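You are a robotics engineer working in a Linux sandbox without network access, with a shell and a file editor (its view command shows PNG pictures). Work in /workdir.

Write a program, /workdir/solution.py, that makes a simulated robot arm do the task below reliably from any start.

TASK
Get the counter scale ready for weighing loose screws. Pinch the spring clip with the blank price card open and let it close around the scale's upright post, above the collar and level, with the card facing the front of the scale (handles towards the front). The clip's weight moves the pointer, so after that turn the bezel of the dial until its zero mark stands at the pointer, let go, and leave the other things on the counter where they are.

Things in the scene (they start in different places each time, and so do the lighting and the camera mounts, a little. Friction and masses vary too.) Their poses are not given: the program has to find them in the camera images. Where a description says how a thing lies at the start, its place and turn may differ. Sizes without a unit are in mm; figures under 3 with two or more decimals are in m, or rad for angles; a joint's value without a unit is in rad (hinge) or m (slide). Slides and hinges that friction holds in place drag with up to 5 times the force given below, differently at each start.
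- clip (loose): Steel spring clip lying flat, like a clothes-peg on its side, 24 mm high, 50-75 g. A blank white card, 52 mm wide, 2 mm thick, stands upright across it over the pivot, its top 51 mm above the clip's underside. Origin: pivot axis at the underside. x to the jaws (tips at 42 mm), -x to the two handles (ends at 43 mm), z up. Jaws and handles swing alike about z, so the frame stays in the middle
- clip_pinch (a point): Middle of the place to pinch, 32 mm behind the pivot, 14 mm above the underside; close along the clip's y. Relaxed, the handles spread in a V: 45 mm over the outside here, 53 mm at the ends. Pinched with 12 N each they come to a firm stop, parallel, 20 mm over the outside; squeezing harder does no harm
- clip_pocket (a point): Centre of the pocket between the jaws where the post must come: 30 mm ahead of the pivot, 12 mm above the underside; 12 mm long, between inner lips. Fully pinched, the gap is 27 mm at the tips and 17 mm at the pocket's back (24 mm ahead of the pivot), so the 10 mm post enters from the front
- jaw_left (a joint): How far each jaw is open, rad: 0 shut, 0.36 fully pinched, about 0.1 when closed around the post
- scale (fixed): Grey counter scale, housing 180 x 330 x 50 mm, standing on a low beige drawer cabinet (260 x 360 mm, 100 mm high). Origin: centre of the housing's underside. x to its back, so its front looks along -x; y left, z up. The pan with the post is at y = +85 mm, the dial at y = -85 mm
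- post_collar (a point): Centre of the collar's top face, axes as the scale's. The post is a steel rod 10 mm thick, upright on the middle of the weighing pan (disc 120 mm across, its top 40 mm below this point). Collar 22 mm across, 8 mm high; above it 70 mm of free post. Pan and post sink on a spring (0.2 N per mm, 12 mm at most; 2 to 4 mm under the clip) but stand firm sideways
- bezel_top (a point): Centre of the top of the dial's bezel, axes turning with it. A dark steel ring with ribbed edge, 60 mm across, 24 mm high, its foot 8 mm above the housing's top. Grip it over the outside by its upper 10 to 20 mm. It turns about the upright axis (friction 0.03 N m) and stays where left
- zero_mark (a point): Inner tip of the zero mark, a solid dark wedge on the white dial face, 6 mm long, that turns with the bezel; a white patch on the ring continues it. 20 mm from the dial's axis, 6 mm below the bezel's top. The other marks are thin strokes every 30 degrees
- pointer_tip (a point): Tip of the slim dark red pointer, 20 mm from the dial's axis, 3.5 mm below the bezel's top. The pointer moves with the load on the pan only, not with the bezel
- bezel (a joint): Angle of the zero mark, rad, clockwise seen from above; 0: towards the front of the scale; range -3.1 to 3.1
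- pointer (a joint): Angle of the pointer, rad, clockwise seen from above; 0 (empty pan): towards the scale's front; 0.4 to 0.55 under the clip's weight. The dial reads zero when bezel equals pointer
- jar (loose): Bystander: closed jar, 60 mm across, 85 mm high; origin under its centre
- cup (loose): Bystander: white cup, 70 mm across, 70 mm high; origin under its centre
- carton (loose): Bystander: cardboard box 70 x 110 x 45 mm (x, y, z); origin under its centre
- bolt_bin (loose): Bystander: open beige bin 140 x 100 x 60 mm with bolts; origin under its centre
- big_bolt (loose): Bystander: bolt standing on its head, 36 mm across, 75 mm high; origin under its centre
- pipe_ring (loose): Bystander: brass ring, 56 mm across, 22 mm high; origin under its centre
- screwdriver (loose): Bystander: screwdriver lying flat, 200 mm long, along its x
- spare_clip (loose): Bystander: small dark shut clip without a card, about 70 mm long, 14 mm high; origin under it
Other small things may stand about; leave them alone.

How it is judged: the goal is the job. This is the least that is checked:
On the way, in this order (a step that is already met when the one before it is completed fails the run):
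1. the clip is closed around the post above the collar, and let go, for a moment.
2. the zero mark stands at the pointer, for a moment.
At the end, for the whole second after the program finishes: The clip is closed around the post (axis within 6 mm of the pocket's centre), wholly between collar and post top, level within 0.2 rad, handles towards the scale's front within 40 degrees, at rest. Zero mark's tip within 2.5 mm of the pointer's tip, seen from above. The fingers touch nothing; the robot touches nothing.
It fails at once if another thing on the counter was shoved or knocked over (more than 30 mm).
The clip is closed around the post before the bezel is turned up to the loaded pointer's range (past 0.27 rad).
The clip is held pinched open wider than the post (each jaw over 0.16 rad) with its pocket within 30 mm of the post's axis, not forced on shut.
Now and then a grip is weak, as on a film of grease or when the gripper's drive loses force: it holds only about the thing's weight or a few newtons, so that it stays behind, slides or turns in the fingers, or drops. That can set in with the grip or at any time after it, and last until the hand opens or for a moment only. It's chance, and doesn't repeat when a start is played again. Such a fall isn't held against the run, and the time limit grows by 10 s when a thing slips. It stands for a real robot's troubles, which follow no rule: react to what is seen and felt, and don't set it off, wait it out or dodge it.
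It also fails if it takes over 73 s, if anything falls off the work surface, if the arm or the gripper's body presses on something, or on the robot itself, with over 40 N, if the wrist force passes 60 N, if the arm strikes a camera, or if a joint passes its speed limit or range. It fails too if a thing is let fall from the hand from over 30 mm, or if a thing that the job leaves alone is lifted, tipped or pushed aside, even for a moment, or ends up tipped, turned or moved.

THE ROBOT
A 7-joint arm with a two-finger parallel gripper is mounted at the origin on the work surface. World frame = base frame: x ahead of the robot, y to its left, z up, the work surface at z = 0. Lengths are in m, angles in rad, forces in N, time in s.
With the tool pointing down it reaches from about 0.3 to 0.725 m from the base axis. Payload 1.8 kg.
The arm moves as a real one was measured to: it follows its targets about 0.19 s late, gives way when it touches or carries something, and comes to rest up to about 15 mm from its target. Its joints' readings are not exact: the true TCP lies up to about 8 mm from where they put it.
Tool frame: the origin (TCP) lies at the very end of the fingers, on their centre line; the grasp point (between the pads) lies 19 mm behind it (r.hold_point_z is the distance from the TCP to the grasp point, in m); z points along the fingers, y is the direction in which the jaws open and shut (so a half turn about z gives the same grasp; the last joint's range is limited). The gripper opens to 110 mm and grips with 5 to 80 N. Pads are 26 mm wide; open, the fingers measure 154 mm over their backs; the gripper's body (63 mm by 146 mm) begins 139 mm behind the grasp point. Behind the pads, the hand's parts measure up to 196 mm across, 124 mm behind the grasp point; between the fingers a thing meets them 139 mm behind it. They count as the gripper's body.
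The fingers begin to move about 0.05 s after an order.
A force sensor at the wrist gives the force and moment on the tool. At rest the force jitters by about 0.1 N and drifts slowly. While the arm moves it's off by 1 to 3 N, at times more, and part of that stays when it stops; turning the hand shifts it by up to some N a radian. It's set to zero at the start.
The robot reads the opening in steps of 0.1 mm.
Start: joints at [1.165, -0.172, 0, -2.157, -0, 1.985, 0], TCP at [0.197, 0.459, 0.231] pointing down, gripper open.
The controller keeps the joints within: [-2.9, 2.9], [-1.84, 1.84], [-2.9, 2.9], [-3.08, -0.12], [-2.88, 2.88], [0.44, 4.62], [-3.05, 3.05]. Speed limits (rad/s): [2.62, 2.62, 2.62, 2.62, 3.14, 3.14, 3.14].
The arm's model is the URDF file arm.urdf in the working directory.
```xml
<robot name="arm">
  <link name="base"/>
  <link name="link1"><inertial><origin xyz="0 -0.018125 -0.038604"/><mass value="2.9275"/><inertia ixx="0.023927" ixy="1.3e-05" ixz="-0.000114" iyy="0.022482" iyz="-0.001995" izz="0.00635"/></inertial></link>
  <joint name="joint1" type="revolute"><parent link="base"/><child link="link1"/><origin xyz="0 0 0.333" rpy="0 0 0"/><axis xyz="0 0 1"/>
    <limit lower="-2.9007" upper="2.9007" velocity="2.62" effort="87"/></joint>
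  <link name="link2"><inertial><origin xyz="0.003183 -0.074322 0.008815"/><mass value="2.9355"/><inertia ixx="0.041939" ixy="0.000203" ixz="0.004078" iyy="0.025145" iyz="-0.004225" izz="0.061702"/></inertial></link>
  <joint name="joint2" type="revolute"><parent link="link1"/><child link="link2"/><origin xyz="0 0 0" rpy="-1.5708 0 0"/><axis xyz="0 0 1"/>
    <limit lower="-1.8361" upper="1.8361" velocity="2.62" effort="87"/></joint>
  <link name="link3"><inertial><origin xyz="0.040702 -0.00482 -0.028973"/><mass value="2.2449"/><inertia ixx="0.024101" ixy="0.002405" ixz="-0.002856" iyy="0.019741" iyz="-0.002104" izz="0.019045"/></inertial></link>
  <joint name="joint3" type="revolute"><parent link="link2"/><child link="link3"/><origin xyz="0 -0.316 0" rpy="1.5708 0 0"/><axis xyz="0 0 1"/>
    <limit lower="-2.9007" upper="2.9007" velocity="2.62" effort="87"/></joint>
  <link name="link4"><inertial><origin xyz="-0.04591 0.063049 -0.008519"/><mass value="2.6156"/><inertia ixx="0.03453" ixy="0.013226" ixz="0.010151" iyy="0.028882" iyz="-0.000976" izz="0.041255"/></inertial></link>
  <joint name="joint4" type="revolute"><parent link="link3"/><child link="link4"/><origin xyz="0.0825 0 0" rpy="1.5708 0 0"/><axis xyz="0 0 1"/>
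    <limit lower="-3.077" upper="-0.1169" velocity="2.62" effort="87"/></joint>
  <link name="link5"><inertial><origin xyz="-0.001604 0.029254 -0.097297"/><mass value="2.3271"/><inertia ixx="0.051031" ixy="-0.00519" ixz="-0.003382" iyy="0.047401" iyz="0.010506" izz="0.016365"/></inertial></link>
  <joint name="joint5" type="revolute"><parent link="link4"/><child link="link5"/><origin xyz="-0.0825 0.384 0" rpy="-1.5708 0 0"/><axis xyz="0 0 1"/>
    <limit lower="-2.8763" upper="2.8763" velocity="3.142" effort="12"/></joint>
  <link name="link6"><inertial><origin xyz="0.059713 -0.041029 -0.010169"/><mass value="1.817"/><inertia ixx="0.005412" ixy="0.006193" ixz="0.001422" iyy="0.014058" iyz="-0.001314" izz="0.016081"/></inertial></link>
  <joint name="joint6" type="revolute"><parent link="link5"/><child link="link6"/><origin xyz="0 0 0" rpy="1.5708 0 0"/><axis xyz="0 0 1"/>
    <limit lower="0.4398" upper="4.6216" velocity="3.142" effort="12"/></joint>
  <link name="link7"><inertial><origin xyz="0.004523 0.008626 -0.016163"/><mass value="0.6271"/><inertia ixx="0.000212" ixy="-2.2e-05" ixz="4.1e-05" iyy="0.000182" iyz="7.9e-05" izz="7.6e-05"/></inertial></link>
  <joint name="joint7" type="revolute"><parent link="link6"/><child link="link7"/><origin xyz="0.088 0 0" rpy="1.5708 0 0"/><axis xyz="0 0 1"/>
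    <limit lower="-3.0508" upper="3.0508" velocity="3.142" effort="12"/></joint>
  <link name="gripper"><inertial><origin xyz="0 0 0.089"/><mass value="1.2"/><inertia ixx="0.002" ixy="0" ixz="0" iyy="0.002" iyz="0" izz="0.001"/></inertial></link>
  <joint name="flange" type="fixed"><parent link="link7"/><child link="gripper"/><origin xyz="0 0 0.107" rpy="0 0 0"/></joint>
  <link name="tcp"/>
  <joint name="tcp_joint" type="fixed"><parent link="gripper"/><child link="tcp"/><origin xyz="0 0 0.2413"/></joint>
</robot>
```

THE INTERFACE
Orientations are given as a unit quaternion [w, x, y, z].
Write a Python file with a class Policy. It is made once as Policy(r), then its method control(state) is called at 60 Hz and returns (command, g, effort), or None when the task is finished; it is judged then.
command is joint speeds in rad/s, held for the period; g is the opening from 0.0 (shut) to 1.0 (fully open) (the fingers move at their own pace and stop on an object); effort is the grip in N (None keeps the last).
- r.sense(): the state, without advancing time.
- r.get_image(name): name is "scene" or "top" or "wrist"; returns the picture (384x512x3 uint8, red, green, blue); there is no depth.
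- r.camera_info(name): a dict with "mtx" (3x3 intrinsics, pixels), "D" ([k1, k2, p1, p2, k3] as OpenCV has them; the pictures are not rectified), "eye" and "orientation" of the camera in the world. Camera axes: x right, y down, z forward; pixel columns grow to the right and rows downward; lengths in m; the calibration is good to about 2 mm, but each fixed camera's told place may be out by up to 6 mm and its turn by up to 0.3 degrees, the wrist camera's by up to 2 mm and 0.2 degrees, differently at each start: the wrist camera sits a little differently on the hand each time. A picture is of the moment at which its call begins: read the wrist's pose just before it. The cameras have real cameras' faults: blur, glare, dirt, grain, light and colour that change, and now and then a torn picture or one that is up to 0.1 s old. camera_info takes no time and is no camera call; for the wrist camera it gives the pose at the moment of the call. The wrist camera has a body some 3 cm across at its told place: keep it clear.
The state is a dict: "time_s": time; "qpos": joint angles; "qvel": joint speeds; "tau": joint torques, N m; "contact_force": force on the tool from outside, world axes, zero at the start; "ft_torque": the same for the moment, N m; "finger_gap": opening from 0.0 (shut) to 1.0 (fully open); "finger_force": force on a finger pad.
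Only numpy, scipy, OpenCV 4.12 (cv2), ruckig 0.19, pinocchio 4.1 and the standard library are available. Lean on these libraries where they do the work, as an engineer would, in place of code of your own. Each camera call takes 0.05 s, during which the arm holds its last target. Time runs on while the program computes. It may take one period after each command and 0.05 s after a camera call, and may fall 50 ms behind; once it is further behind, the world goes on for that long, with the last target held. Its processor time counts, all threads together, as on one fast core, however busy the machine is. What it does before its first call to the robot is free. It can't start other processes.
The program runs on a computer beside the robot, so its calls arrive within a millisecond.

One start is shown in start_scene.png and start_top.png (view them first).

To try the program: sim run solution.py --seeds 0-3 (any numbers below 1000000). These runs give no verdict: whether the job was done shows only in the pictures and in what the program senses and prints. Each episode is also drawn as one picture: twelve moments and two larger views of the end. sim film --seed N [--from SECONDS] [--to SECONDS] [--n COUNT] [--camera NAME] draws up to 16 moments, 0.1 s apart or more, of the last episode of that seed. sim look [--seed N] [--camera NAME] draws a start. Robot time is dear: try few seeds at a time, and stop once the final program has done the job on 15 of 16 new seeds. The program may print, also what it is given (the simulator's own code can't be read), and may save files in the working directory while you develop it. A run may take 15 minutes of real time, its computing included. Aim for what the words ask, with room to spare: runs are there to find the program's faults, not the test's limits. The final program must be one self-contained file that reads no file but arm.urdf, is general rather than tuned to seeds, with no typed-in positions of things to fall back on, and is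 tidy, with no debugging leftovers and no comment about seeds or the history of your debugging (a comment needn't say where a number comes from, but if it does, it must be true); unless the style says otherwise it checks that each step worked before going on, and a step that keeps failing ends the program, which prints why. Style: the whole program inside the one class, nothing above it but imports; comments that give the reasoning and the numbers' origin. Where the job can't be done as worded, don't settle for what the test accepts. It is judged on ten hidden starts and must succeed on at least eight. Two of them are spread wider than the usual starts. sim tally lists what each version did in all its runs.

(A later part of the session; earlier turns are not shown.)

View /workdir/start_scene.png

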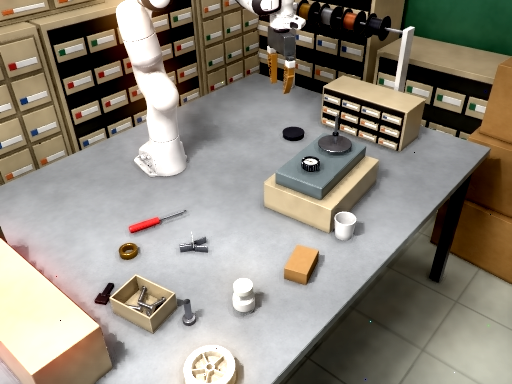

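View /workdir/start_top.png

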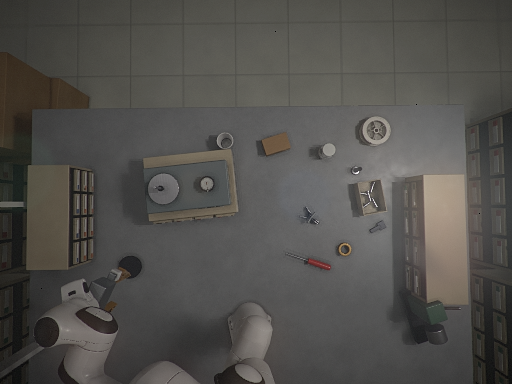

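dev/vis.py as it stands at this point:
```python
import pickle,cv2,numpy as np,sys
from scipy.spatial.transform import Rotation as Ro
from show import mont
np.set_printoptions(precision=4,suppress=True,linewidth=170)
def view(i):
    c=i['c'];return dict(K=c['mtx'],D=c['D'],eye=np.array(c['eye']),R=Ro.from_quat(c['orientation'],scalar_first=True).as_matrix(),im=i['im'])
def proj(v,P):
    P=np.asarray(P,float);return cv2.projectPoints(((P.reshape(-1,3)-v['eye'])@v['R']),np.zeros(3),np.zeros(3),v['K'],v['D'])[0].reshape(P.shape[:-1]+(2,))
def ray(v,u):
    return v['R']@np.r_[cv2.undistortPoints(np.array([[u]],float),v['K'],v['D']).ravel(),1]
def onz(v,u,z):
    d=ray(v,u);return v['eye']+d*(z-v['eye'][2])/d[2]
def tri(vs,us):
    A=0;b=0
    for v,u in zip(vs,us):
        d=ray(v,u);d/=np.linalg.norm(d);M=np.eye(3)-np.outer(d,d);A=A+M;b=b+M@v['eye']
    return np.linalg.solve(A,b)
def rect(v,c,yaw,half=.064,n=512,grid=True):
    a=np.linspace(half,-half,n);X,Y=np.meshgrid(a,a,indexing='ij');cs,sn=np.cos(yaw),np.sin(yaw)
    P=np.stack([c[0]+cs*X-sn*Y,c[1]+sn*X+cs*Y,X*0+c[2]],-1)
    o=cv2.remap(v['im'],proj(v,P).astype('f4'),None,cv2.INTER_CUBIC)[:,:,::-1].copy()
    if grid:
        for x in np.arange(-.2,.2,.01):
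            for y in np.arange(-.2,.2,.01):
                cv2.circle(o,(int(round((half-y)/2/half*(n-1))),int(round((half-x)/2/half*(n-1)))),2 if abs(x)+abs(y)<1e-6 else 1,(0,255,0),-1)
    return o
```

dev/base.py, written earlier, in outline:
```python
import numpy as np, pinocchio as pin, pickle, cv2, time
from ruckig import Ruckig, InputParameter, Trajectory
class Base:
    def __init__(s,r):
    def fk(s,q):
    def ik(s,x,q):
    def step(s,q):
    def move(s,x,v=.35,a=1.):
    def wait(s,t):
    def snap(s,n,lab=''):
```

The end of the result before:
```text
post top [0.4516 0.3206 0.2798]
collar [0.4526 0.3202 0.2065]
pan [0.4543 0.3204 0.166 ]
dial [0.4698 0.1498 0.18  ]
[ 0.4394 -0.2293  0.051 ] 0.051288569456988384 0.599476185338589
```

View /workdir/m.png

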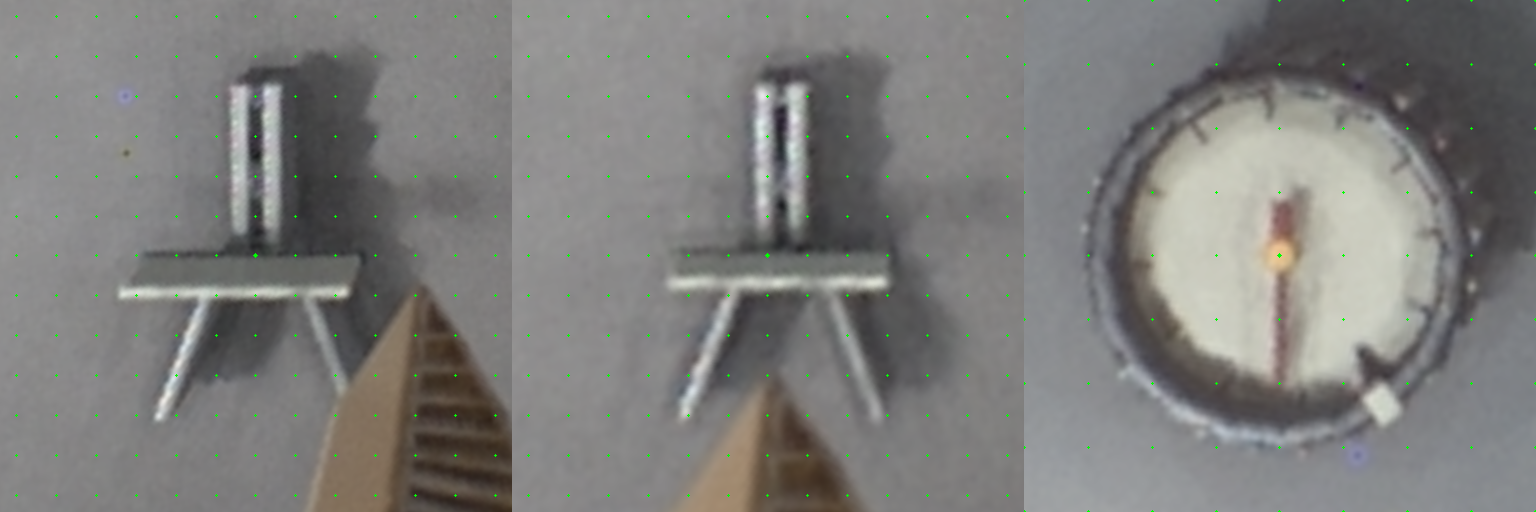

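```bash
cd /workdir/dev; cat > t1.py <<'E'
from vis import *
import scipy.fft as F,time
cv2.setNumThreads(1)
def seg(a,b,z,step=.002):
    a,b=np.array(a)/1e3,np.array(b)/1e3;n=max(2,int(np.linalg.norm(b-a)/step));p=np.linspace(a,b,n)
    return np.c_[p,np.full(n,z),np.full(n,np.arctan2(*(b-a)[::-1])+np.pi/2)]
def circ(c,r,z,n):
    a=np.arange(n)*2*np.pi/n;return np.c_[c[0]+r*np.cos(a),c[1]+r*np.sin(a),np.full(n,z),a]
def box(x,y,z): 
    c=[(x,y),(-x,y),(-x,-y),(x,-y),(x,y)];return np.vstack([seg(c[i],c[i+1],z,.008) for i in range(4)])
SC=[box(130,180,.1),box(90,165,.15),np.vstack([circ((0,.085),.06,.175,90),circ((0,-.085),.025,.175,60)])]
CL=[np.vstack([seg((8,s*4),(42,s*4),.024) for s in(1,-1)]+[seg((-10,s*12.8),(-41,s*24.5),.024,.0015) for s in(1,-1)]),seg((0,-26),(0,26),.051)]
def plane(v,lo,shape,res,z):
    k=8;X,Y=np.meshgrid(*[lo[i]+res*(np.arange(shape[i]//k)*k+(k-1)/2) for i in(0,1)],indexing='ij')
    m=cv2.resize(proj(v,np.stack([X,Y,X*0+z],-1)).astype('f4'),shape[::-1])
    return cv2.remap(v['f'],m,None,cv2.INTER_LINEAR,borderMode=cv2.BORDER_REPLICATE)
def orient(im,sig,k):
    im=cv2.GaussianBlur(im,(0,0),.6)
    gx=cv2.Scharr(im,-1,0,1)/32;gy=cv2.Scharr(im,-1,1,0)/32
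    a,b,c=[cv2.GaussianBlur(x.sum(2) if x.ndim>2 else x,(0,0),sig) for x in(gx*gx,gy*gy,gx*gy)]
    return (a-b+2j*c)/(a+b+k*np.median(a+b))
def search(vs,model,lo,shape,res,yaws,sig=1,k=5):
    O=[F.fft2(sum(orient(plane(v,lo,shape,res,m[0,2]),sig,k) for v in vs).astype('c8')) for m in model]
    best=np.full(shape,-9.);by=np.zeros(shape);N=sum(map(len,model))*len(vs)
    for y in yaws:
        S=0
        for m,o in zip(model,O):
            p=(m[:,0]+1j*m[:,1])*np.exp(1j*y)/res;T=np.zeros(shape,'c8')
            np.add.at(T,(-np.rint(p.real).astype(int),-np.rint(p.imag).astype(int)),np.exp(-2j*(m[:,3]+y)))
            S=S+F.fft2(T)*o
        S=F.ifft2(S).real/N;by[S>best]=y;best=np.maximum(best,S)
    out=[]
    for i in range(3):
        a,b=np.unravel_index(best.argmax(),shape);out.append([lo[0]+a*res,lo[1]+b*res,by[a,b],best[a,b]])
        cv2.circle(best,(int(b),int(a)),int(.05/res),-9,-1)
    return np.array(out)
def draw(im,v,model,p,col):
    for m in model:
        q=(m[:,0]+1j*m[:,1])*np.exp(1j*p[2])
        for u in proj(v,np.c_[q.real+p[0],q.imag+p[1],m[:,2]]): cv2.circle(im,tuple(np.rint(u).astype(int).tolist()),0,col)
if __name__=='__main__':
    L,I=pickle.load(open('../d/2228166.pk','rb'));V=[view(i) for i in I];o=[]
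    for s in range(30):
        v=dict(V[0]);im=cv2.imread(f'../looks/top_{s}.png');v['f']=np.log(im.astype('f4')+20);t=time.time()
        a=search([v],SC,(.1,-.64),(160,256),.005,np.arange(-.8,.8,.05));t1=time.time()
        v['f']=v['f'].mean(2)
        b=search([v],CL,(.25,-.55),(160,256),.003,np.arange(0,6.28,.13));print(s,a[0],a[1,3],b[0],b[1,3],round(t1-t,2),round(time.time()-t1,2))
        draw(im,v,SC,a[0],(0,255,0));draw(im,v,CL,b[0],(0,0,255));o.append(im[100:300,110:410])
    mont(o,5,'../m.png')
    for v in V[4:]:
        v['f']=np.log(v['im'].astype('f4')+20).mean(2);print(search([v],CL,(.25,-.55),(240,320),.002,np.arange(0,6.28,.1)))
E
python t1.py
```

View /workdir/m.png

```text
0 [ 0.48    0.245  -0.15    0.6667] 0.2760096490383148 [ 0.517  -0.457   0.26    0.5168] 0.5002665519714355 0.11 0.11
1 [0.455  0.245  0.15   0.7474] 0.3126542270183563 [0.679  0.047  3.51   0.5713] 0.48271968960762024 0.11 0.12
2 [ 0.63    0.215  -0.2     0.6668] 0.24550706148147583 [ 0.397  -0.457   0.39    0.4751] 0.46338266134262085 0.09 0.14
3 [ 0.585   0.25   -0.05    0.7162] 0.295261412858963 [ 0.598  -0.385   4.03    0.6345] 0.6016606688499451 0.11 0.1
4 [ 0.525   0.275  -0.2     0.6557] 0.26785987615585327 [ 0.52   -0.481   2.73    0.5505] 0.5082008838653564 0.11 0.11
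5 [ 0.555   0.14   -0.1     0.7213] 0.3760197162628174 [ 0.424  -0.031   4.68    0.5232] 0.4988934397697449 0.11 0.11
6 [ 0.51    0.28   -0.1     0.4927] 0.2351495772600174 [ 0.499  -0.307   3.9     0.5617] 0.48501089215278625 0.11 0.11
7 [ 0.5     0.245  -0.1     0.7354] 0.3200482130050659 [ 0.538  -0.334   2.99    0.6266] 0.580854058265686 0.11 0.11
8 [0.47   0.19   0.05   0.7826] 0.30633217096328735 [ 0.607  -0.517   4.68    0.6886] 0.630332887172699 0.12 0.11
9 [ 0.525   0.21   -0.05    0.5111] 0.20980484783649445 [0.679  0.038  3.64   0.4091] 0.38888823986053467 0.13 0.09
10 [ 0.555   0.265  -0.15    0.6942] 0.2701963484287262 [0.451  0.116  3.12   0.5389] 0.505851149559021 0.09 0.08
11 [ 0.61    0.155  -0.2     0.6899] 0.2672695815563202 [ 0.682  -0.016   3.12    0.5653] 0.5355944037437439 0.08 0.09
12 [ 0.455   0.285  -0.15    0.7771] 0.3465023636817932 [ 0.604  -0.151   4.81    0.6656] 0.5440898537635803 0.09 0.09
13 [ 0.61    0.2    -0.15    0.5565] 0.22506417334079742 [0.694  0.035  2.99   0.4348] 0.420284628868103 0.1 0.1
14 [0.655  0.23   0.1    0.7679] 0.34547653794288635 [ 0.481  -0.283   3.51    0.6848] 0.573611855506897 0.07 0.08
15 [ 0.625   0.085  -0.2     0.8167] 0.38344109058380127 [ 0.454  -0.151   5.72    0.5488] 0.5272424221038818 0.09 0.1
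16 [ 0.575   0.13   -0.05    0.6152] 0.22567717730998993 [ 0.499  -0.337   3.64    0.6019] 0.5196238160133362 0.15 0.13
17 [ 0.62    0.155  -0.05    0.6806] 0.3217974901199341 [ 0.493  -0.445   4.55    0.5513] 0.5121317505836487 0.11 0.09
18 [ 0.67    0.14   -0.15    0.6724] 0.24110107123851776 [ 0.544  -0.538   4.68    0.5967] 0.5076280236244202 0.08 0.08
19 [ 0.55    0.265  -0.15    0.7825] 0.3254086375236511 [ 0.379  -0.271   1.95    0.6884] 0.5670856237411499 0.1 0.1
20 [0.595  0.24   0.05   0.7294] 0.3356851637363434 [ 0.556  -0.514   0.13    0.5522] 0.5447713732719421 0.1 0.11
21 [ 0.535  0.145 -0.15   0.773] 0.29458919167518616 [ 0.265  -0.361   3.25    0.6131] 0.5940695405006409 0.1 0.1
22 [0.455  0.215  0.05   0.7455] 0.30278071761131287 [ 0.466  -0.253   5.2     0.6532] 0.5376856327056885 0.1 0.09
23 [ 0.51    0.195  -0.15    0.8051] 0.3677830100059509 [ 0.364  -0.394   2.73    0.5191] 0.51748126745224 0.1 0.1
24 [ 0.505   0.255  -0.05    0.7816] 0.35617703199386597 [ 0.526  -0.136   0.91    0.6743] 0.5597233176231384 0.08 0.09
25 [0.575  0.215  0.     0.7059] 0.29566243290901184 [0.58  0.188 1.69  0.549] 0.5092024207115173 0.1 0.1
26 [0.47   0.195  0.     0.7037] 0.2821579575538635 [ 0.46   -0.319   5.46    0.6247] 0.5006952881813049 0.1 0.08
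27 [ 0.53    0.065  -0.1     0.7812] 0.3054785132408142 [ 0.595  -0.31    1.69    0.6053] 0.5692054629325867 0.1 0.09
28 [ 0.595  0.205 -0.15   0.773] 0.3048209846019745 [ 0.589  -0.145   4.81    0.6486] 0.6042979955673218 0.11 0.11
29 [ 0.57    0.06   -0.1     0.8103] 0.35985198616981506 [ 0.703  -0.133   1.3     0.6479] 0.5403426885604858 0.11 0.12
[[ 0.45   -0.228   0.6     0.6175]
 [ 0.398   0.028   2.9     0.5957]
 [ 0.308  -0.206   1.1     0.5376]]
[[ 0.442  -0.232   0.5     0.7842]
 [ 0.356  -0.36    1.9     0.5501]
 [ 0.408  -0.464   3.5     0.5466]]
[[ 0.44   -0.23    0.6     0.7169]
 [ 0.442  -0.466   0.6     0.5464]
 [ 0.278   0.032   2.8     0.5272]]
```

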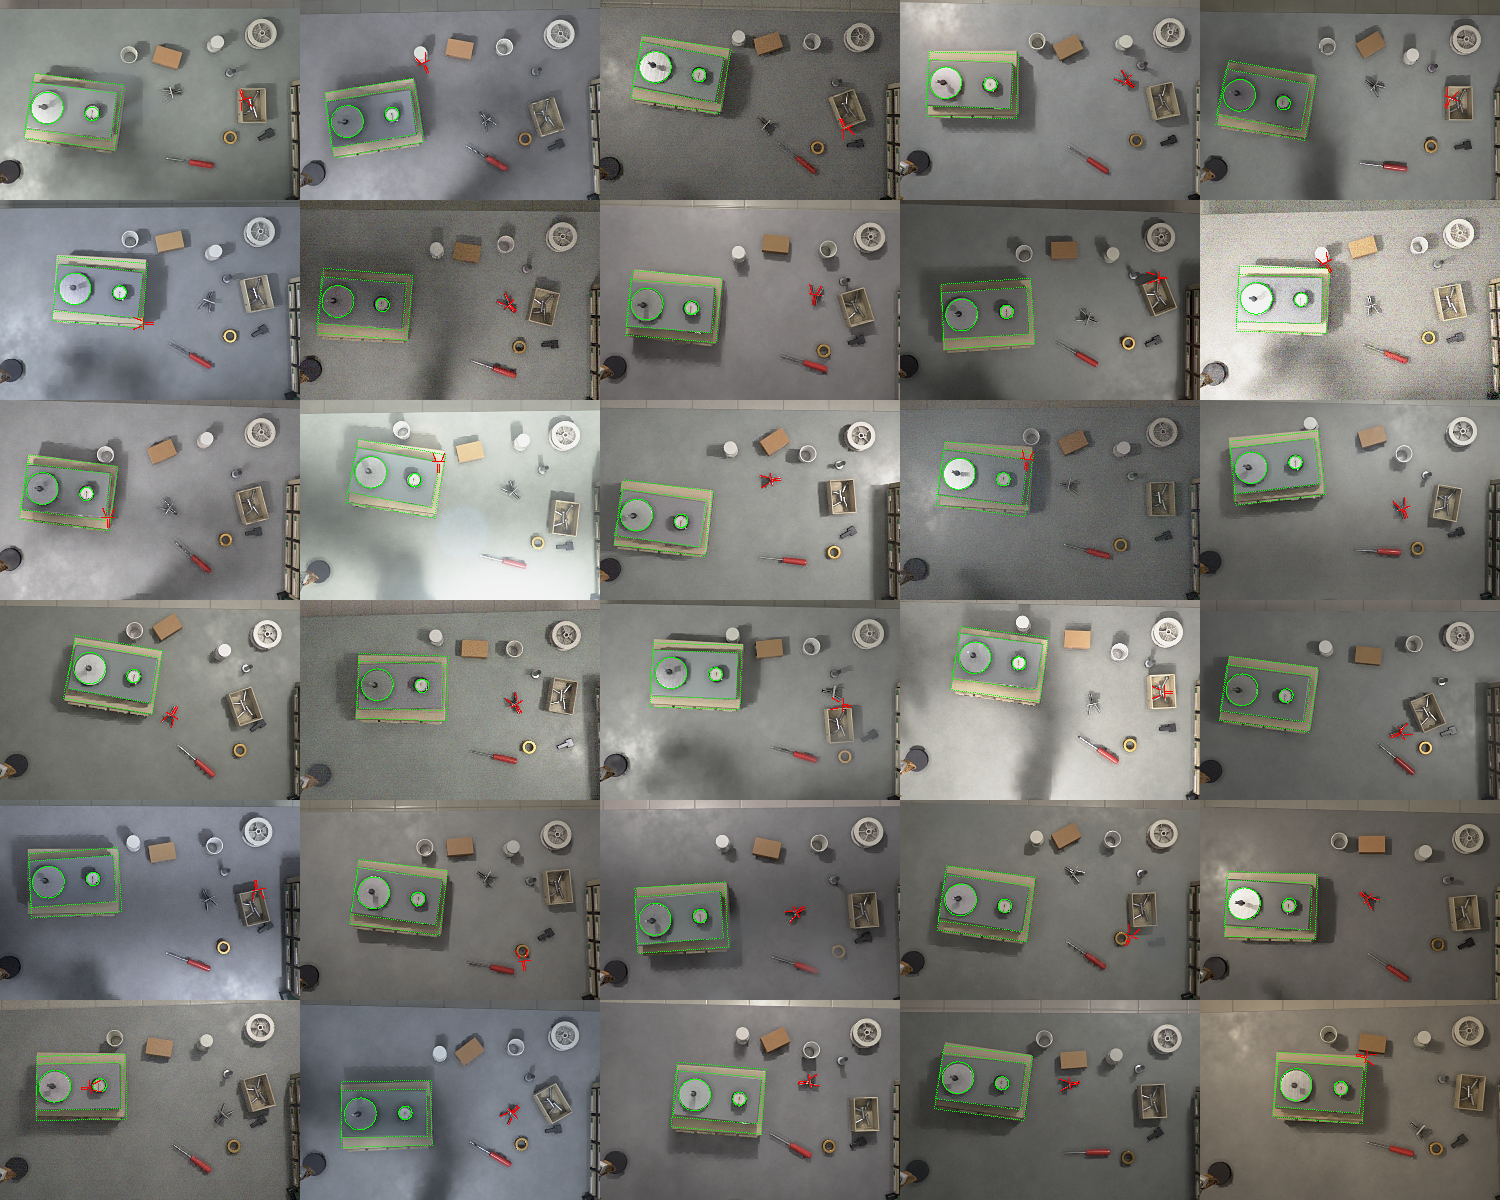

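```bash
cd /workdir/dev; cat > t2.py <<'E'
from t1 import *
GT=[(172,93),(487,119),(767,125),(1125,78),(1375,85),(206,302),(507,302),(817,295),(1086,317),(1373,305),(168,507),(511,489),(770,481),(1069,486),(1401,508),(171,715),(514,703),(833,693),(1093,703),(1399,731),(208,900),(487,877),(795,913),(1074,873),(1369,899),(222,1113),(510,1113),(809,1082),(1069,1084),(1419,1130)]
def ridge(im,sig,k):
    im=cv2.GaussianBlur(im,(0,0),sig)
    a=cv2.Sobel(im,-1,0,2,ksize=3);b=cv2.Sobel(im,-1,2,0,ksize=3);c=cv2.Sobel(im,-1,1,1,ksize=3)
    h=-(a-b+2j*c);m=np.abs(h);w=np.clip(-(a+b)/(m+1e-9)+.5,0,1)
    return w*h/(m+k*np.median(m))
def search2(v,model,lo,shape,res,yaws,feat,pen):
    O=[F.fft2(feat(plane(v,lo,shape,res,m[0,2]).mean(2)).astype('c8')) for m in model]
    c=cv2.GaussianBlur(plane(v,lo,shape,res,.024),(0,0),.004/res);c=c[...,0]-c[...,2]
    c=np.abs(c-np.median(c));c=cv2.blur(np.clip(c/.25,0,1),(int(.08/res),)*2)
    best=np.full(shape,-9.);by=np.zeros(shape);N=sum(map(len,model))
    for y in yaws:
        S=0
        for m,o in zip(model,O):
            p=(m[:,0]+1j*m[:,1])*np.exp(1j*y)/res;T=np.zeros(shape,'c8')
            np.add.at(T,(-np.rint(p.real).astype(int),-np.rint(p.imag).astype(int)),np.exp(-2j*(m[:,3]+y)))
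            S=S+F.fft2(T)*o
        S=F.ifft2(S).real/N;by[S>best]=y;best=np.maximum(best,S)
    out=[];best-=pen*c
    for i in range(5):
        a,b=np.unravel_index(best.argmax(),shape);out.append([lo[0]+a*res,lo[1]+b*res,by[a,b],best[a,b]])
        cv2.circle(best,(int(b),int(a)),int(.05/res),-9,-1)
    return np.array(out)
L,I=pickle.load(open('../d/2228166.pk','rb'));V=[view(i) for i in I]
for name,feat in dict(o=lambda x:orient(x,1,5),hp=lambda x:orient(x-cv2.GaussianBlur(x,(0,0),1.5),1,5),r=lambda x:ridge(x,.8,4),r8=lambda x:ridge(x,.8,10),mix=lambda x:(ridge(x,.8,6)+orient(x,1,5))/2).items():
  for pen in(0,.5):
    o=[]
    for s in range(30):
        v=dict(V[0]);im=cv2.imread(f'../looks/top_{s}.png');v['f']=np.log(im.astype('f4')+20)
        b=search2(v,CL,(.25,-.55),(160,256),.003,np.arange(0,6.28,.13),feat,pen)
        g=onz(v,(GT[s][0]%300+110,GT[s][1]%200+100),.024);ok=np.linalg.norm(b[:,:2]-g[:2],axis=1)<.04
        o.append(b[ok,3].max()/b[~ok,3].max() if ok.any() else 0)
    print(name,pen,np.sort(o).round(2)[::2])
    for v in V[4:]:
        v['f']=np.log(v['im'].astype('f4')+20)[...,::-1].copy();print('   ',search2(v,CL,(.25,-.55),(240,320),.002,np.arange(0,6.28,.1),feat,pen)[:2,3],end='')
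    print()
E
python t2.py
```

```text
o 0 [0.   0.   0.83 0.91 0.93 0.94 0.95 0.97 0.99 1.05 1.07 1.16 1.19 1.21 1.22]
    [0.6175 0.5957]    [0.7842 0.5501]    [0.7169 0.5464]
o 0.5 [0.   0.63 1.01 1.07 1.12 1.14 1.19 1.22 1.25 1.31 1.33 1.35 1.39 1.41 1.54]
    [0.5737 0.4424]    [0.7409 0.477 ]    [0.6752 0.4345]
hp 0 [0.   0.86 0.96 1.02 1.04 1.05 1.06 1.14 1.16 1.17 1.18 1.25 1.27 1.29 1.41]
    [0.682  0.5072]    [0.8071 0.5111]    [0.7635 0.5492]
hp 0.5 [0.   1.12 1.16 1.22 1.24 1.32 1.4  1.44 1.46 1.49 1.56 1.57 1.66 1.67 1.89]
    [0.6382 0.357 ]    [0.7638 0.3641]    [0.7273 0.4084]
r 0 [0.9  1.02 1.05 1.14 1.19 1.22 1.24 1.28 1.32 1.33 1.35 1.4  1.5  1.55 1.63]
    [0.6316 0.4843]    [0.8226 0.3636]    [0.7304 0.3655]
r 0.5 [1.04 1.18 1.42 1.45 1.45 1.61 1.68 1.71 1.74 1.79 1.82 1.84 1.89 1.91 2.39]
    [0.5866 0.2484]    [0.7793 0.265 ]    [0.6886 0.2713]
r8 0 [0.   0.99 1.02 1.08 1.13 1.14 1.23 1.26 1.28 1.3  1.39 1.44 1.49 1.53 1.64]
    [0.5425 0.3751]    [0.7104 0.2696]    [0.6243 0.2821]
r8 0.5 [1.06 1.35 1.4  1.63 1.71 1.73 1.82 1.83 1.84 1.94 1.96 2.05 2.12 2.36 2.83]
    [0.498  0.2256]    [0.6671 0.2162]    [0.5826 0.2217]
mix 0 [0.   0.91 0.99 1.   1.03 1.08 1.13 1.17 1.2  1.26 1.32 1.33 1.4  1.43 1.52]
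    [0.5943 0.477 ]    [0.7779 0.4095]    [0.7038 0.4072]
mix 0.5 [0.66 1.03 1.29 1.31 1.33 1.39 1.46 1.53 1.61 1.66 1.68 1.69 1.71 1.74 1.86]
    [0.5499 0.2843]    [0.7346 0.2975]    [0.6621 0.3078]
```

```bash
cd /workdir; cat > dev/k.py <<'E'
import sys;sys.path.insert(0,'dev')
from base import *
s=Base.__new__(Base);s.m=pin.buildModelFromUrdf('arm.urdf');s.d=s.m.createData();s.f=s.m.getFrameId('tcp')
np.set_printoptions(precision=2,suppress=True)
for r in(.3,.4,.5,.7):
  for z in(0,.12,.24):
    q=np.array([0,.2,0,-2,0,2.2,0.]);o=[]
    for q3 in(0,.2,.4,.6):
        q[2]=q3
        for i in range(3):q=s.ik(np.array([r,0,z,0]),q)
        o.append(q[6])
    print(r,z,np.array(o),q)
E
python dev/k.py
```

```text
0.3 0 [ 0.   -0.1  -0.21 -0.31] [-0.46 -0.39  0.6  -3.02  0.47  2.65 -0.31]
0.3 0.12 [-0.   -0.13 -0.26 -0.4 ] [-0.56 -0.85  0.6  -2.89  0.51  2.08 -0.4 ]
0.3 0.24 [-0.   -0.16 -0.33 -0.53] [-0.81 -1.05  0.6  -2.63  0.51  1.66 -0.53]
0.4 0 [ 0.   -0.02 -0.04 -0.06] [-0.58 -0.07  0.6  -2.73  0.08  2.67 -0.06]
0.4 0.12 [-0.   -0.07 -0.15 -0.23] [-0.6  -0.42  0.6  -2.63  0.3   2.25 -0.23]
0.4 0.24 [-0.   -0.09 -0.19 -0.3 ] [-0.71 -0.61  0.6  -2.42  0.34  1.88 -0.3 ]
0.5 0 [0.   0.05 0.1  0.16] [-0.62  0.22  0.6  -2.4  -0.23  2.57  0.16]
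0.5 0.12 [ 0.   -0.01 -0.02 -0.04] [-0.6  -0.07  0.6  -2.33  0.05  2.27 -0.04]
0.5 0.24 [-0.   -0.03 -0.06 -0.1 ] [-0.64 -0.22  0.6  -2.14  0.13  1.95 -0.1 ]
0.7 0 [0.   0.09 0.19 0.28] [-0.48  0.78  0.6  -1.56 -0.51  2.18  0.28]
0.7 0.12 [-0.    0.06  0.13  0.2 ] [-0.46  0.61  0.6  -1.49 -0.36  1.99  0.2 ]
0.7 0.24 [-0.    0.05  0.1   0.15] [-0.42  0.55  0.6  -1.26 -0.3   1.72  0.15]
```

```bash
cd /workdir; cat > solution.py <<'E'
from collections import deque

import cv2
import numpy as np
import pinocchio as pin
from ruckig import InputParameter, OutputParameter, Result, Ruckig, Synchronization
from scipy import fft, optimize


class Policy:
    DT = 1 / 60
    OPENING = 0.110
    CABINET_Z, HOUSING_Z, BEZEL_Z = 0.100, 0.150, 0.182
    PAN_Z = 0.168
    COLLAR_Z = PAN_Z + 0.040
    POST_Z = COLLAR_Z + 0.070
    POST, DIAL = (0.0, 0.085, 0.0), (0.0, -0.085, 0.0)
    CLIP_H, CARD_H, PINCH, POCKET = 0.024, 0.051, 0.032, 0.030
    TIP_CLEARANCE = 0.004
    CARRY_Z = COLLAR_Z + 0.022 + TIP_CLEARANCE
    OVER_POST_Z = POST_Z + 0.040
    Q7_MAX = 2.97
    DEAD_BAND = np.array([0.004, 0.012, 0.004, 0.018, 0.010, 0.020, 0.013])
    SPEED_MAX = 0.85 * np.array([2.62, 2.62, 2.62, 2.62, 3.14, 3.14, 3.14])

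    class Failure(Exception):
        pass

    def __init__(self, r):
        cv2.setNumThreads(1)
        self.r = r
        self.model = pin.buildModelFromUrdf("arm.urdf")
        self.data = self.model.createData()
        self.tcp = self.model.getFrameId("tcp")
        self.state = r.sense()
        self.q_plan = np.array(self.state["qpos"])
        self.q_sent = self.q_plan.copy()
        self.q_recent = deque([self.q_plan] * 14, maxlen=14)
        self.q_trim = np.zeros(7)
        self.otg, self.plan, self.plan_next = Ruckig(4, self.DT), InputParameter(4), OutputParameter(4)
        self.plan.current_position = self.hand()
        self.plan.synchronization = Synchronization.Phase
        self.gap, self.effort = self.OPENING, 30.0
        self.steps = self.job()

    def control(self, state):
        self.state = state
        try:
            return next(self.steps), self.gap / self.OPENING, self.effort
        except StopIteration:
            self.say("done")
        except self.Failure as why:
            self.say(f"giving up: {why}")
        return None

    def say(self, text):
        print(f"[{self.state['time_s']:5.1f} s] {text}")

    # geometry
    @staticmethod
    def wrap(angle):
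        return (angle + np.pi) % (2 * np.pi) - np.pi

    @staticmethod
    def place(pose, points):
        pitch = pose[4] if len(pose) > 4 else 0.0
        return np.asarray(points) @ pin.rpy.rpyToMatrix(0.0, pitch, pose[3]).T + pose[:3]

    def tool(self, q):
        pin.framesForwardKinematics(self.model, self.data, np.asarray(q))
        return self.data.oMf[self.tcp].copy()

    def hand(self):
        q = self.state["qpos"]
        T = self.tool(q)
        near = q[0] - q[6]
        return np.r_[T.translation, near + self.wrap(np.arctan2(T.rotation[1, 0], T.rotation[0, 0]) - near)]

    def solve(self, pose, q):
        R = pin.rpy.rpyToMatrix(np.pi, 0.0, pose[3])
        q, used = q.copy(), [0, 1, 3, 4, 5, 6]
        for _ in range(2):
            T = self.tool(q)
            error = np.r_[pose[:3] - T.translation, pin.log3(R @ T.rotation.T)]
            J = pin.computeFrameJacobian(self.model, self.data, q, self.tcp, pin.LOCAL_WORLD_ALIGNED)[:, used]
            q[used] += np.linalg.solve(J.T @ J + 1e-4 * np.eye(6), J.T @ error)
        return q

    def reachable(self, position, yaw):
        x, y, z = position
        bearing = np.arctan2(y, x)
        radius = np.clip(np.hypot(x, y), 0.28, 0.088 + np.sqrt(0.70**2 - (z + 0.015) ** 2))
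        q7 = np.clip(self.wrap(bearing - yaw), -self.Q7_MAX, self.Q7_MAX)
        return np.array([radius * np.cos(bearing), radius * np.sin(bearing), z, bearing - q7])

    # motion
    def tick(self, trim=True):
        q = self.state["qpos"]
        self.q_recent.append(self.q_plan)
        if trim:
            resting = np.abs(self.q_plan - self.q_recent[0]) < 0.02
            self.q_trim += 3.0 * self.DT * resting * np.clip(self.q_recent[0] - q, -0.01, 0.01)
            self.q_trim = np.clip(self.q_trim, -0.03, 0.03)
        target = self.q_plan + self.q_trim + self.DEAD_BAND * np.tanh((self.q_plan - q) / 0.005)
        speed = np.clip((target - self.q_sent) / self.DT, -self.SPEED_MAX, self.SPEED_MAX)
        self.q_sent = self.q_sent + speed * self.DT
        return speed

    def wait(self, seconds):
        for _ in range(round(seconds / self.DT)):
            yield self.tick()

    def move(self, pose, speed=0.45, blend=0.0, stop=None):
        plan = self.plan
        plan.target_position = pose
        plan.max_velocity = [speed] * 3 + [1.7]
        plan.max_acceleration = [1.2] * 3 + [5.0]
        plan.max_jerk = [8.0] * 3 + [30.0]
        while True:
            result = self.otg.update(plan, self.plan_next)
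            self.plan_next.pass_to_input(plan)
            now = np.array(plan.current_position)
            self.q_plan = self.solve(now, self.q_plan)
            yield self.tick()
            if stop and stop():
                return False
            if result != Result.Working or np.linalg.norm((now - pose) * [1, 1, 1, 0.1]) < blend:
                return True

    def settle(self, tolerance=0.003, limit=1.5):
        for _ in range(round(limit / self.DT)):
            error = (self.hand() - self.plan.current_position) * [1, 1, 1, 0.1]
            if np.linalg.norm(error) < tolerance and np.abs(self.state["qvel"]).max() < 0.02:
                break
            yield self.tick()

    def fingers(self, gap, seconds=0.0):
        start = self.state["finger_gap"] * self.OPENING
        for self.gap in np.linspace(start, gap, round(seconds / self.DT) + 2)[1:]:
            yield self.tick()
        recent = deque(maxlen=9)
        for _ in range(120):
            recent.append(self.state["finger_gap"] * self.OPENING)
            if len(recent) == 9 and np.ptp(recent) < 0.0003:
                break
            yield self.tick()
        return recent[-1]

    # pictures
    def look(self, name, shots=3):
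        frames = []
        for _ in range(shots):
            info, tool = self.r.camera_info(name), self.tool(self.r.sense()["qpos"])
            frames.append(self.r.get_image(name))
            if len(frames) == (shots + 1) // 2:
                told, held = info, tool
        return self.view(np.median(frames, axis=0), told, held)

    def view(self, picture, info, tool):
        image = cv2.undistort(np.float32(picture), info["mtx"], info["D"])
        R = pin.Quaternion(*map(float, info["orientation"])).normalized().matrix()
        P = info["mtx"] @ np.c_[R.T, -R.T @ info["eye"]]
        hand = tool.homogeneous @ np.diag([1.0, -1.0, -1.0, 1.0])
        return {"image": np.log(image + 20), "P": P, "hand": hand, "eye": np.array(info["eye"])}

    @staticmethod
    def sample(image, P, points):
        u = points @ P[:, :3].T + P[:, 3]
        return cv2.remap(image, np.float32(u[..., :2] / u[..., 2:]), None, cv2.INTER_LINEAR,
                         borderMode=cv2.BORDER_REPLICATE)

    @staticmethod
    def plan_view(view, corner, shape, cell, z):
        H = view["P"] @ np.array([[0, cell, corner[0]], [cell, 0, corner[1]], [0, 0, z], [0, 0, 1]])
        return cv2.warpPerspective(view["image"], H, shape[::-1], flags=cv2.INTER_LINEAR | cv2.WARP_INVERSE_MAP,
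                                   borderMode=cv2.BORDER_REPLICATE)

    # outlines: rows x, y, z, direction of the normal
    @staticmethod
    def line(a, b, z, step=0.002):
        d = np.subtract(b, a)
        n = max(2, round(np.hypot(*d) / step))
        return np.c_[np.linspace(a, b, n), np.full(n, z), np.full(n, np.arctan2(-d[0], d[1]))]

    @staticmethod
    def circle(centre, radius, z, n):
        a = np.arange(n) * 2 * np.pi / n
        return np.c_[centre[0] + radius * np.cos(a), centre[1] + radius * np.sin(a), np.full(n, z), a]

    def rectangle(self, x0, x1, y0, y1, z, step):
        c = [(x0, y0), (x1, y0), (x1, y1), (x0, y1)]
        return np.vstack([self.line(c[i - 1], c[i], z, step) for i in range(4)])

    def clip_lines(self, jaw):
        rows = []
        for side in (1, -1):
            for a, b, turn in (((0.008, 0.004), (0.041, 0.004), jaw), ((-0.014, 0.0085), (-0.046, 0.0085), jaw - 0.36)):
                ends = self.place([0, 0, 0, side * turn], [[a[0], side * a[1], 0], [b[0], side * b[1], 0]])
                rows.append(self.line(ends[0, :2], ends[1, :2], self.CLIP_H))
        return [np.vstack(rows), self.line((0, -0.025), (0, 0.025), self.CARD_H)]

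    @staticmethod
    def edge_map(image):
        image = cv2.GaussianBlur(image, (0, 0), 0.6)
        gx, gy = cv2.Scharr(image, -1, 0, 1), cv2.Scharr(image, -1, 1, 0)
        xx, yy, xy = (cv2.GaussianBlur(p.sum(axis=2), (0, 0), 1.0) for p in (gx * gx, gy * gy, gx * gy))
        return (xx - yy + 2j * xy) / (xx + yy + 5 * np.median(xx + yy) + 1e-6)

    @staticmethod
    def ridge_map(image):
        grey = cv2.GaussianBlur(image.mean(axis=2), (0, 0), 0.8)
        xx, yy, xy = (cv2.Sobel(grey, -1, *order) for order in ((0, 2), (2, 0), (1, 1)))
        bend = yy - xx - 2j * xy
        size = np.abs(bend) + 1e-6
        return np.clip(0.5 - (xx + yy) / size, 0, 1) * bend / (size + max(10 * np.median(size), 0.1))

    def search(self, view, layers, feature, centre, shape, cell, yaws, z=0.0):
        corner = np.asarray(centre[:2]) - np.array(shape) * cell / 2
        maps = [fft.fft2(np.complex64(feature(self.plan_view(view, corner, shape, cell, z + rows[0, 2]))))
                for rows in layers]
        best, best_yaw = np.full(shape, -1.0), np.zeros(shape)
        for yaw in yaws:
            spectrum = 0
            for rows, seen in zip(layers, maps):
                cells = -np.rint(self.place([0, 0, 0, yaw], rows[:, :3]) / cell).astype(int)
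                kernel = np.zeros(shape, np.complex64)
                np.add.at(kernel, (cells[:, 0], cells[:, 1]), np.exp(-2j * (rows[:, 3] + yaw)))
                spectrum = spectrum + fft.fft2(kernel) * seen
            score = fft.ifft2(spectrum).real / sum(map(len, layers))
            best_yaw[score > best] = yaw
            best = np.maximum(best, score)
        if feature is self.ridge_map:
            colour = cv2.GaussianBlur(self.plan_view(view, corner, shape, cell, z + self.CLIP_H), (0, 0), 0.004 / cell)
            warmth = colour[..., 0] - colour[..., 2]
            best -= 0.5 * cv2.blur(np.clip(np.abs(warmth - np.median(warmth)) / 0.25, 0, 1), (round(0.08 / cell),) * 2)
        found = []
        for _ in range(3):
            i, j = map(int, np.unravel_index(best.argmax(), shape))
            found.append((np.r_[corner + cell * np.array([i, j]), z, best_yaw[i, j]], best[i, j]))
            cv2.circle(best, (j, i), round(0.05 / cell), -1, -1)
        return found

    def fit(self, views, rows, pose, free, ridge, widths):
        normal = np.c_[np.cos(rows[:, 3]), np.sin(rows[:, 3]), np.zeros(len(rows))]
        pose = np.array(pose, float)
        unit = np.array([1, 1, 3, 25, 40])[free]
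        for width in widths:
            probes = rows[:, :3] + width * np.array([-1, 0, 1])[:, None, None] * normal
            images = []
            for view in views:
                focal, depth = np.linalg.norm(np.cross(view["P"][0, :3], view["P"][2, :3])), view["P"][2] @ np.r_[self.place(pose, rows[0, :3]), 1]
                image = view["image"].mean(axis=2) if ridge else view["image"]
                images.append(cv2.GaussianBlur(image, (0, 0), max(0.5, (0.35 if ridge else 0.7) * width * focal / depth)))

            def cost(step):
                trial = pose.copy()
                trial[free] += step * unit
                total = 0.0
                for view, image in zip(views, images):
                    a, mid, b = self.sample(image, view["P"], self.place(trial, probes))
                    c = mid - (a + b) / 2 - 0.35 * np.abs(a - b) if ridge else np.sqrt(((a - b) ** 2).mean(axis=1))
                    total += np.mean(c / (np.abs(c) + 0.2))
                return -total / len(views)

            simplex = np.vstack([np.zeros(len(free)), np.eye(len(free)) * width * 0.7])
            best = optimize.minimize(cost, simplex[0], method="Nelder-Mead",
                                     options={"initial_simplex": simplex, "xatol": 5e-5, "fatol": 1e-3, "maxfev": 250})
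            pose[free] += best.x * unit
        return pose, -best.fun

    # perception
    def find_scale(self, view, centre, shape, cell, yaws):
        layers = [self.rectangle(-0.13, 0.13, -0.18, 0.18, self.CABINET_Z, 0.008),
                  self.rectangle(-0.09, 0.09, -0.165, 0.165, self.HOUSING_Z, 0.008),
                  self.circle(self.POST, 0.06, self.PAN_Z, 90), self.circle(self.DIAL, 0.025, self.BEZEL_Z, 60)]
        return self.search(view, layers, self.edge_map, centre, shape, cell, yaws)[0]

    def refine_scale(self, view, scale):
        rows = np.vstack([self.circle(self.POST, 0.06, self.PAN_Z, 120), self.circle(self.POST, 0.011, self.COLLAR_Z, 30),
                          self.circle(self.POST, 0.005, self.POST_Z, 20), self.circle(self.DIAL, 0.030, self.BEZEL_Z, 50),
                          self.rectangle(-0.09, 0.09, -0.165, 0.165, self.HOUSING_Z, 0.012)])
        return self.fit([view], rows, scale, [0, 1, 2, 3], False, (0.003, 0.0015, 0.001))

    def find_clip(self, view, centre, shape, cell):
        return self.search(view, self.clip_lines(0.0), self.ridge_map, centre, shape, cell, np.arange(0, 2 * np.pi, 0.12))

    def held_clip(self, view, pose, free):
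        view = dict(view, P=view["P"] @ view["hand"])
        jaws, card = self.clip_lines(0.36)
        rows = np.vstack([jaws[jaws[:, 0] > 0], card])
        return self.fit([view], rows, pose, free, True, (0.005, 0.003))

    def read_dial(self, view, dial):
        dial, quality = self.fit([view], self.circle((0, 0), 0.030, 0.0, 90), dial, [0, 1], False, (0.002, 0.001))
        angles = np.arange(-np.pi, np.pi, 0.005)

        def ring(r0, r1, depth, half_width):
            r = np.linspace(r0, r1, 8)[:, None]
            points = np.stack([-r * np.cos(angles), r * np.sin(angles), np.full((8, len(angles)), -depth)], axis=2)
            strip = self.sample(view["image"], view["P"], self.place(dial, points)).mean(axis=0)
            from scipy.ndimage import gaussian_filter1d
            sigma = half_width / r.mean() / 0.005
            return gaussian_filter1d(strip, 0.5 * sigma, axis=0, mode="wrap") - gaussian_filter1d(strip, 2.5 * sigma, axis=0, mode="wrap")

        patch = ring(0.027, 0.0295, 0.0, 0.0025).mean(axis=1)
        wedge = -ring(0.0205, 0.024, 0.006, 0.0015).mean(axis=1)
        needle = ring(0.010, 0.018, 0.0035, 0.001)
        red = needle[:, 0] - 2 * needle[:, 1:].mean(axis=1) + 0.5 * needle[:, 0]
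        mark = patch + wedge
        return dial, angles[mark.argmax()], angles[red.argmax()], np.array([quality, mark.max(), red.max()])

    # the job
    def job(self):
        top = self.look("top")
        scale, score = self.find_scale(top, (0.5, 0.0), (160, 288), 0.005, np.arange(-1.0, 1.01, 0.05))
        self.say(f"scale {scale} {score:.2f}")
        spots = self.find_clip(top, (0.5, 0.0), (216, 480), 0.003)
        self.say(f"clip {spots}")
        here = self.hand()
        yield from self.move(np.r_[here[:2], self.OVER_POST_Z, here[3]], blend=0.05)
        yield from self.move(self.reachable(self.place(scale, (-0.06, 0.04, self.OVER_POST_Z)), scale[3]))
        yield from self.settle(0.01)
        view = self.look("wrist")
        scale, score = self.find_scale(view, scale, (160, 160), 0.003, scale[3] + np.arange(-0.06, 0.07, 0.02))
        self.say(f"scale {scale} {score:.2f}")
        scale, score = self.refine_scale(view, scale)
        self.say(f"scale {scale} {score:.2f}")

        clip = spots[0][0]
        self.gap = 0.066
        yield from self.move(self.reachable(np.r_[clip[:2], 0.24] - [0.03, 0, 0], 0.0))
        yield from self.settle(0.01)
        first = self.look("wrist")
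        spots = self.find_clip(first, clip, (200, 200), 0.002)
        self.say(f"clip {spots}")
        clip = spots[0][0]
        rows = np.vstack(self.clip_lines(0.0))
        clip, score = self.fit([first], rows, clip, [0, 1, 3], True, (0.005, 0.0035))
        self.say(f"clip {clip} {score:.2f}")
        yield from self.move(self.reachable(self.place(clip, (-0.045, 0, 0.2)), clip[3]), blend=0.04)
        yield from self.move(self.reachable(self.place(clip, (-0.045, 0, 0.085)), clip[3]))
        yield from self.settle()
        view = self.look("wrist")
        clip, score = self.fit([view], rows, clip, [0, 1, 2, 3], True, (0.005, 0.003))
        self.say(f"clip {clip} {score:.2f}")
        yield from self.move(self.reachable(self.place(clip, (-self.PINCH, 0, 0.04)), clip[3]))
        yield from self.settle(0.0015)
        view = self.look("wrist")
        self.say(f"clip {self.fit([view], rows, clip, [0, 1, 2, 3], True, (0.005, 0.003))}")
        yield from self.move(self.reachable(self.place(clip, (-self.PINCH, 0, 0.012)), clip[3]), 0.1)
        yield from self.settle(0.0015)
        f0 = self.state["contact_force"][2]
        yield from self.move(self.reachable(self.place(clip, (-self.PINCH, 0, -0.015)), clip[3]), 0.02, stop=lambda: self.state["contact_force"][2] - f0 > 3)
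        self.say(f"touch {self.hand()}")
        yield from self.move(self.hand() + [0, 0, self.TIP_CLEARANCE, 0])
        yield from self.settle(0.0015)
        self.effort = 40.0
        gap = yield from self.fingers(0.0)
        self.say(f"pinched {gap:.4f}")
        held, score = self.held_clip(self.look("wrist"), [self.PINCH, 0, -self.TIP_CLEARANCE, 0, 0], [0, 1, 2, 3])
        self.say(f"held {held} {score:.2f}")
        here = np.array(self.plan.current_position)
        yield from self.move(np.r_[here[:2], self.CARRY_Z, here[3]], blend=0.03)
        yield from self.move(self.reachable(self.place(scale, (-0.11, -0.04, self.CARRY_Z)), scale[3]), blend=0.04)
        yield from self.move(self.reachable(self.place(scale, (-0.105, 0.085, self.CARRY_Z)), scale[3]))
        yield from self.settle()
        view = self.look("wrist")
        scale, score = self.refine_scale(view, scale)
        self.say(f"scale {scale} {score:.2f}")
        held, score = self.held_clip(view, held, [0, 1, 3, 4])
        self.say(f"held {held} {score:.2f}")
        pocket = self.place(held, (self.POCKET, 0, 0.012))
        yield from self.move(self.reachable(self.place(scale, (-pocket[0], 0.085 - pocket[1], self.CARRY_Z)), scale[3]), 0.06)
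        yield from self.settle(0.001)
        self.say(f"at post {self.hand() - self.plan.current_position}")
        view = self.look("wrist")
        self.say(f"scale {self.refine_scale(view, scale)}")
        yield from self.fingers(0.066, 0.6)
        self.look("wrist")
        here = np.array(self.plan.current_position)
        yield from self.move(np.r_[here[:2], self.OVER_POST_Z, here[3]])
        yield from self.settle(0.01)
        self.look("wrist")
        self.gap = 0.09
        dial = np.r_[self.place(scale, (0, -0.085, self.BEZEL_Z)), scale[3]]
        yield from self.move(self.reachable(self.place(dial, (0, 0, 0.12)), scale[3]), blend=0.03)
        yield from self.move(self.reachable(self.place(dial, (-0.02, 0, 0.03)), scale[3]))
        yield from self.settle()
        dial, mark, pointer, q = self.read_dial(self.look("wrist"), dial)
        self.say(f"dial {dial} {mark:.3f} {pointer:.3f} {q}")
        turn = pointer - mark
        yield from self.move(self.reachable(self.place(dial, (0, 0, 0.01)), scale[3] + turn / 2))
        yield from self.settle()
        yield from self.move(self.reachable(self.place(dial, (0, 0, -0.016)), scale[3] + turn / 2), 0.1)
        yield from self.settle(0.0015)
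        self.say(f"dial {self.read_dial(self.look('wrist'), dial)}")
        self.effort = 25.0
        gap = yield from self.fingers(0.0)
        self.say(f"gripped {gap:.4f}")
        yield from self.move(np.array(self.plan.current_position) - [0, 0, 0, turn])
        yield from self.settle(0.0015)
        self.say(f"dial {self.read_dial(self.look('wrist'), dial)}")
        yield from self.fingers(0.09)
        yield from self.move(np.array(self.plan.current_position) + [0, 0, 0.05, 0])
        yield from self.settle()
        self.say(f"dial {self.read_dial(self.look('wrist'), dial)}")
E
cat > dev/wrap.py <<'E'

import pickle
Core=Policy
class Policy(Core):
    def __init__(s,r):
        np.set_printoptions(precision=4,suppress=True,linewidth=170,legacy='1.25')
        s.L=[];s.I=[];s.tag='%d'%(r.camera_info('top')['eye'][0]*1e7%1e5)
        Core.__init__(s,r)
    def view(s,picture,info,tool):
        s.I.append(dict(im=np.uint8(picture),c=info,T=tool.homogeneous.copy(),t=s.state['time_s'],gap=s.state['finger_gap']))
        return Core.view(s,picture,info,tool)
    def control(s,st):
        try: o=Core.control(s,st)
        except Exception:
            import traceback;print(traceback.format_exc());o=None
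        s.L.append(np.r_[st['time_s'],s.q_sent,st['qpos'],s.q_plan,s.hand(),s.plan.current_position,st['contact_force'],st['ft_torque'],st['finger_gap']*.11,st['finger_force']])
        if o is None or len(s.L)%600==0:
            pickle.dump((np.array(s.L),s.I),open('d/%s.pk'%s.tag,'wb'))
        if o is None: print('tag',s.tag)
        return o
E
cat > run.sh <<'E'
cd /workdir; cat solution.py dev/wrap.py > dev/rec.py; sim run dev/rec.py --seeds $1 | tee -a dev/all.log
E
sh run.sh 1
```

```text
seed 1: ran (30.71 s, 0.38 s of it while the program computed)
  peaks (forces smoothed over 0.04 s; joint_speed as a share of its limit): {'wrist_N': 12.9, 'joint_speed': 0.49}
  printed:
    [  0.0 s] scale [0.455 0.245 0.    0.15 ] 0.73
    [  0.0 s] clip [(array([ 0.434, -0.213,  0.   ,  0.6  ]), 0.33347698487341404), (array([ 0.35, -0.69,  0.  ,  0.  ]), 0.25396160781383514), (array([ 0.47, -0.69,  0.  ,  0.  ]), 0.2444159835577011)]
    [  2.3 s] scale [0.464 0.236 0.    0.17 ] 0.66
    [  2.3 s] scale [ 0.4626  0.2376 -0.0042  0.1433] 0.40
    [  4.4 s] clip [(array([ 0.44 , -0.229,  0.   ,  0.6  ]), 0.7331619430333376), (array([ 0.482, -0.199,  0.   ,  3.72 ]), 0.27472525648772717), (array([ 0.632, -0.269,  0.   ,  0.12 ]), 0.2689285664819181)]
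    [  4.4 s] clip [ 0.4394 -0.2281  0.      0.603 ] 0.59
    [  6.5 s] clip [ 0.437  -0.2268 -0.0059  0.606 ] 0.60
    [  8.7 s] clip (array([ 0.4378, -0.2266, -0.0004,  0.6056]), 0.4025363624095917)
    [ 10.2 s] touch [ 0.4105 -0.2448  0.0016  0.6065]
    [ 11.8 s] pinched 0.0162
    [ 11.8 s] held [ 0.0401  0.0006 -0.002  -0.0157  0.    ] 0.63
    [ 15.1 s] scale [0.4603 0.239  0.0017 0.1121] 0.34
    [ 15.1 s] held [ 0.058   0.0049 -0.002  -0.0186 -0.5472] 0.01
    [ 16.3 s] at post [ 0.0001  0.0008 -0.0006 -0.0005]
    [ 16.3 s] scale (array([ 0.4644,  0.2387, -0.0001,  0.1558]), 0.372774600982666)
    [ 21.2 s] dial [0.4753 0.1493 0.1837 0.1121] -0.557 0.023 [0.3602 0.5202 0.2525]
    [ 24.5 s] dial (array([0.4752, 0.1505, 0.1837, 0.1121]), 1.173407346410115, -0.12659265358985738, array([0.4168, 0.2403, 0.2608]))
    [ 25.0 s] gripped 0.0568
    [ 27.4 s] dial (array([0.4746, 0.1478, 0.1837, 0.1121]), 0.013407346410139631, 0.12340734641013729, array([0.3729, 0.2778, 0.1815]))
    [ 29.3 s] dial (array([0.4762, 0.1503, 0.1837, 0.1121]), -0.04659265358985909, -0.07159265358985856, array([0.3164, 0.2134, 0.1868]))
    [ 29.3 s] done
    tag 83299
seed 1 drawn, picture: /workdir/pics/film_5_1.png
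1 run
```

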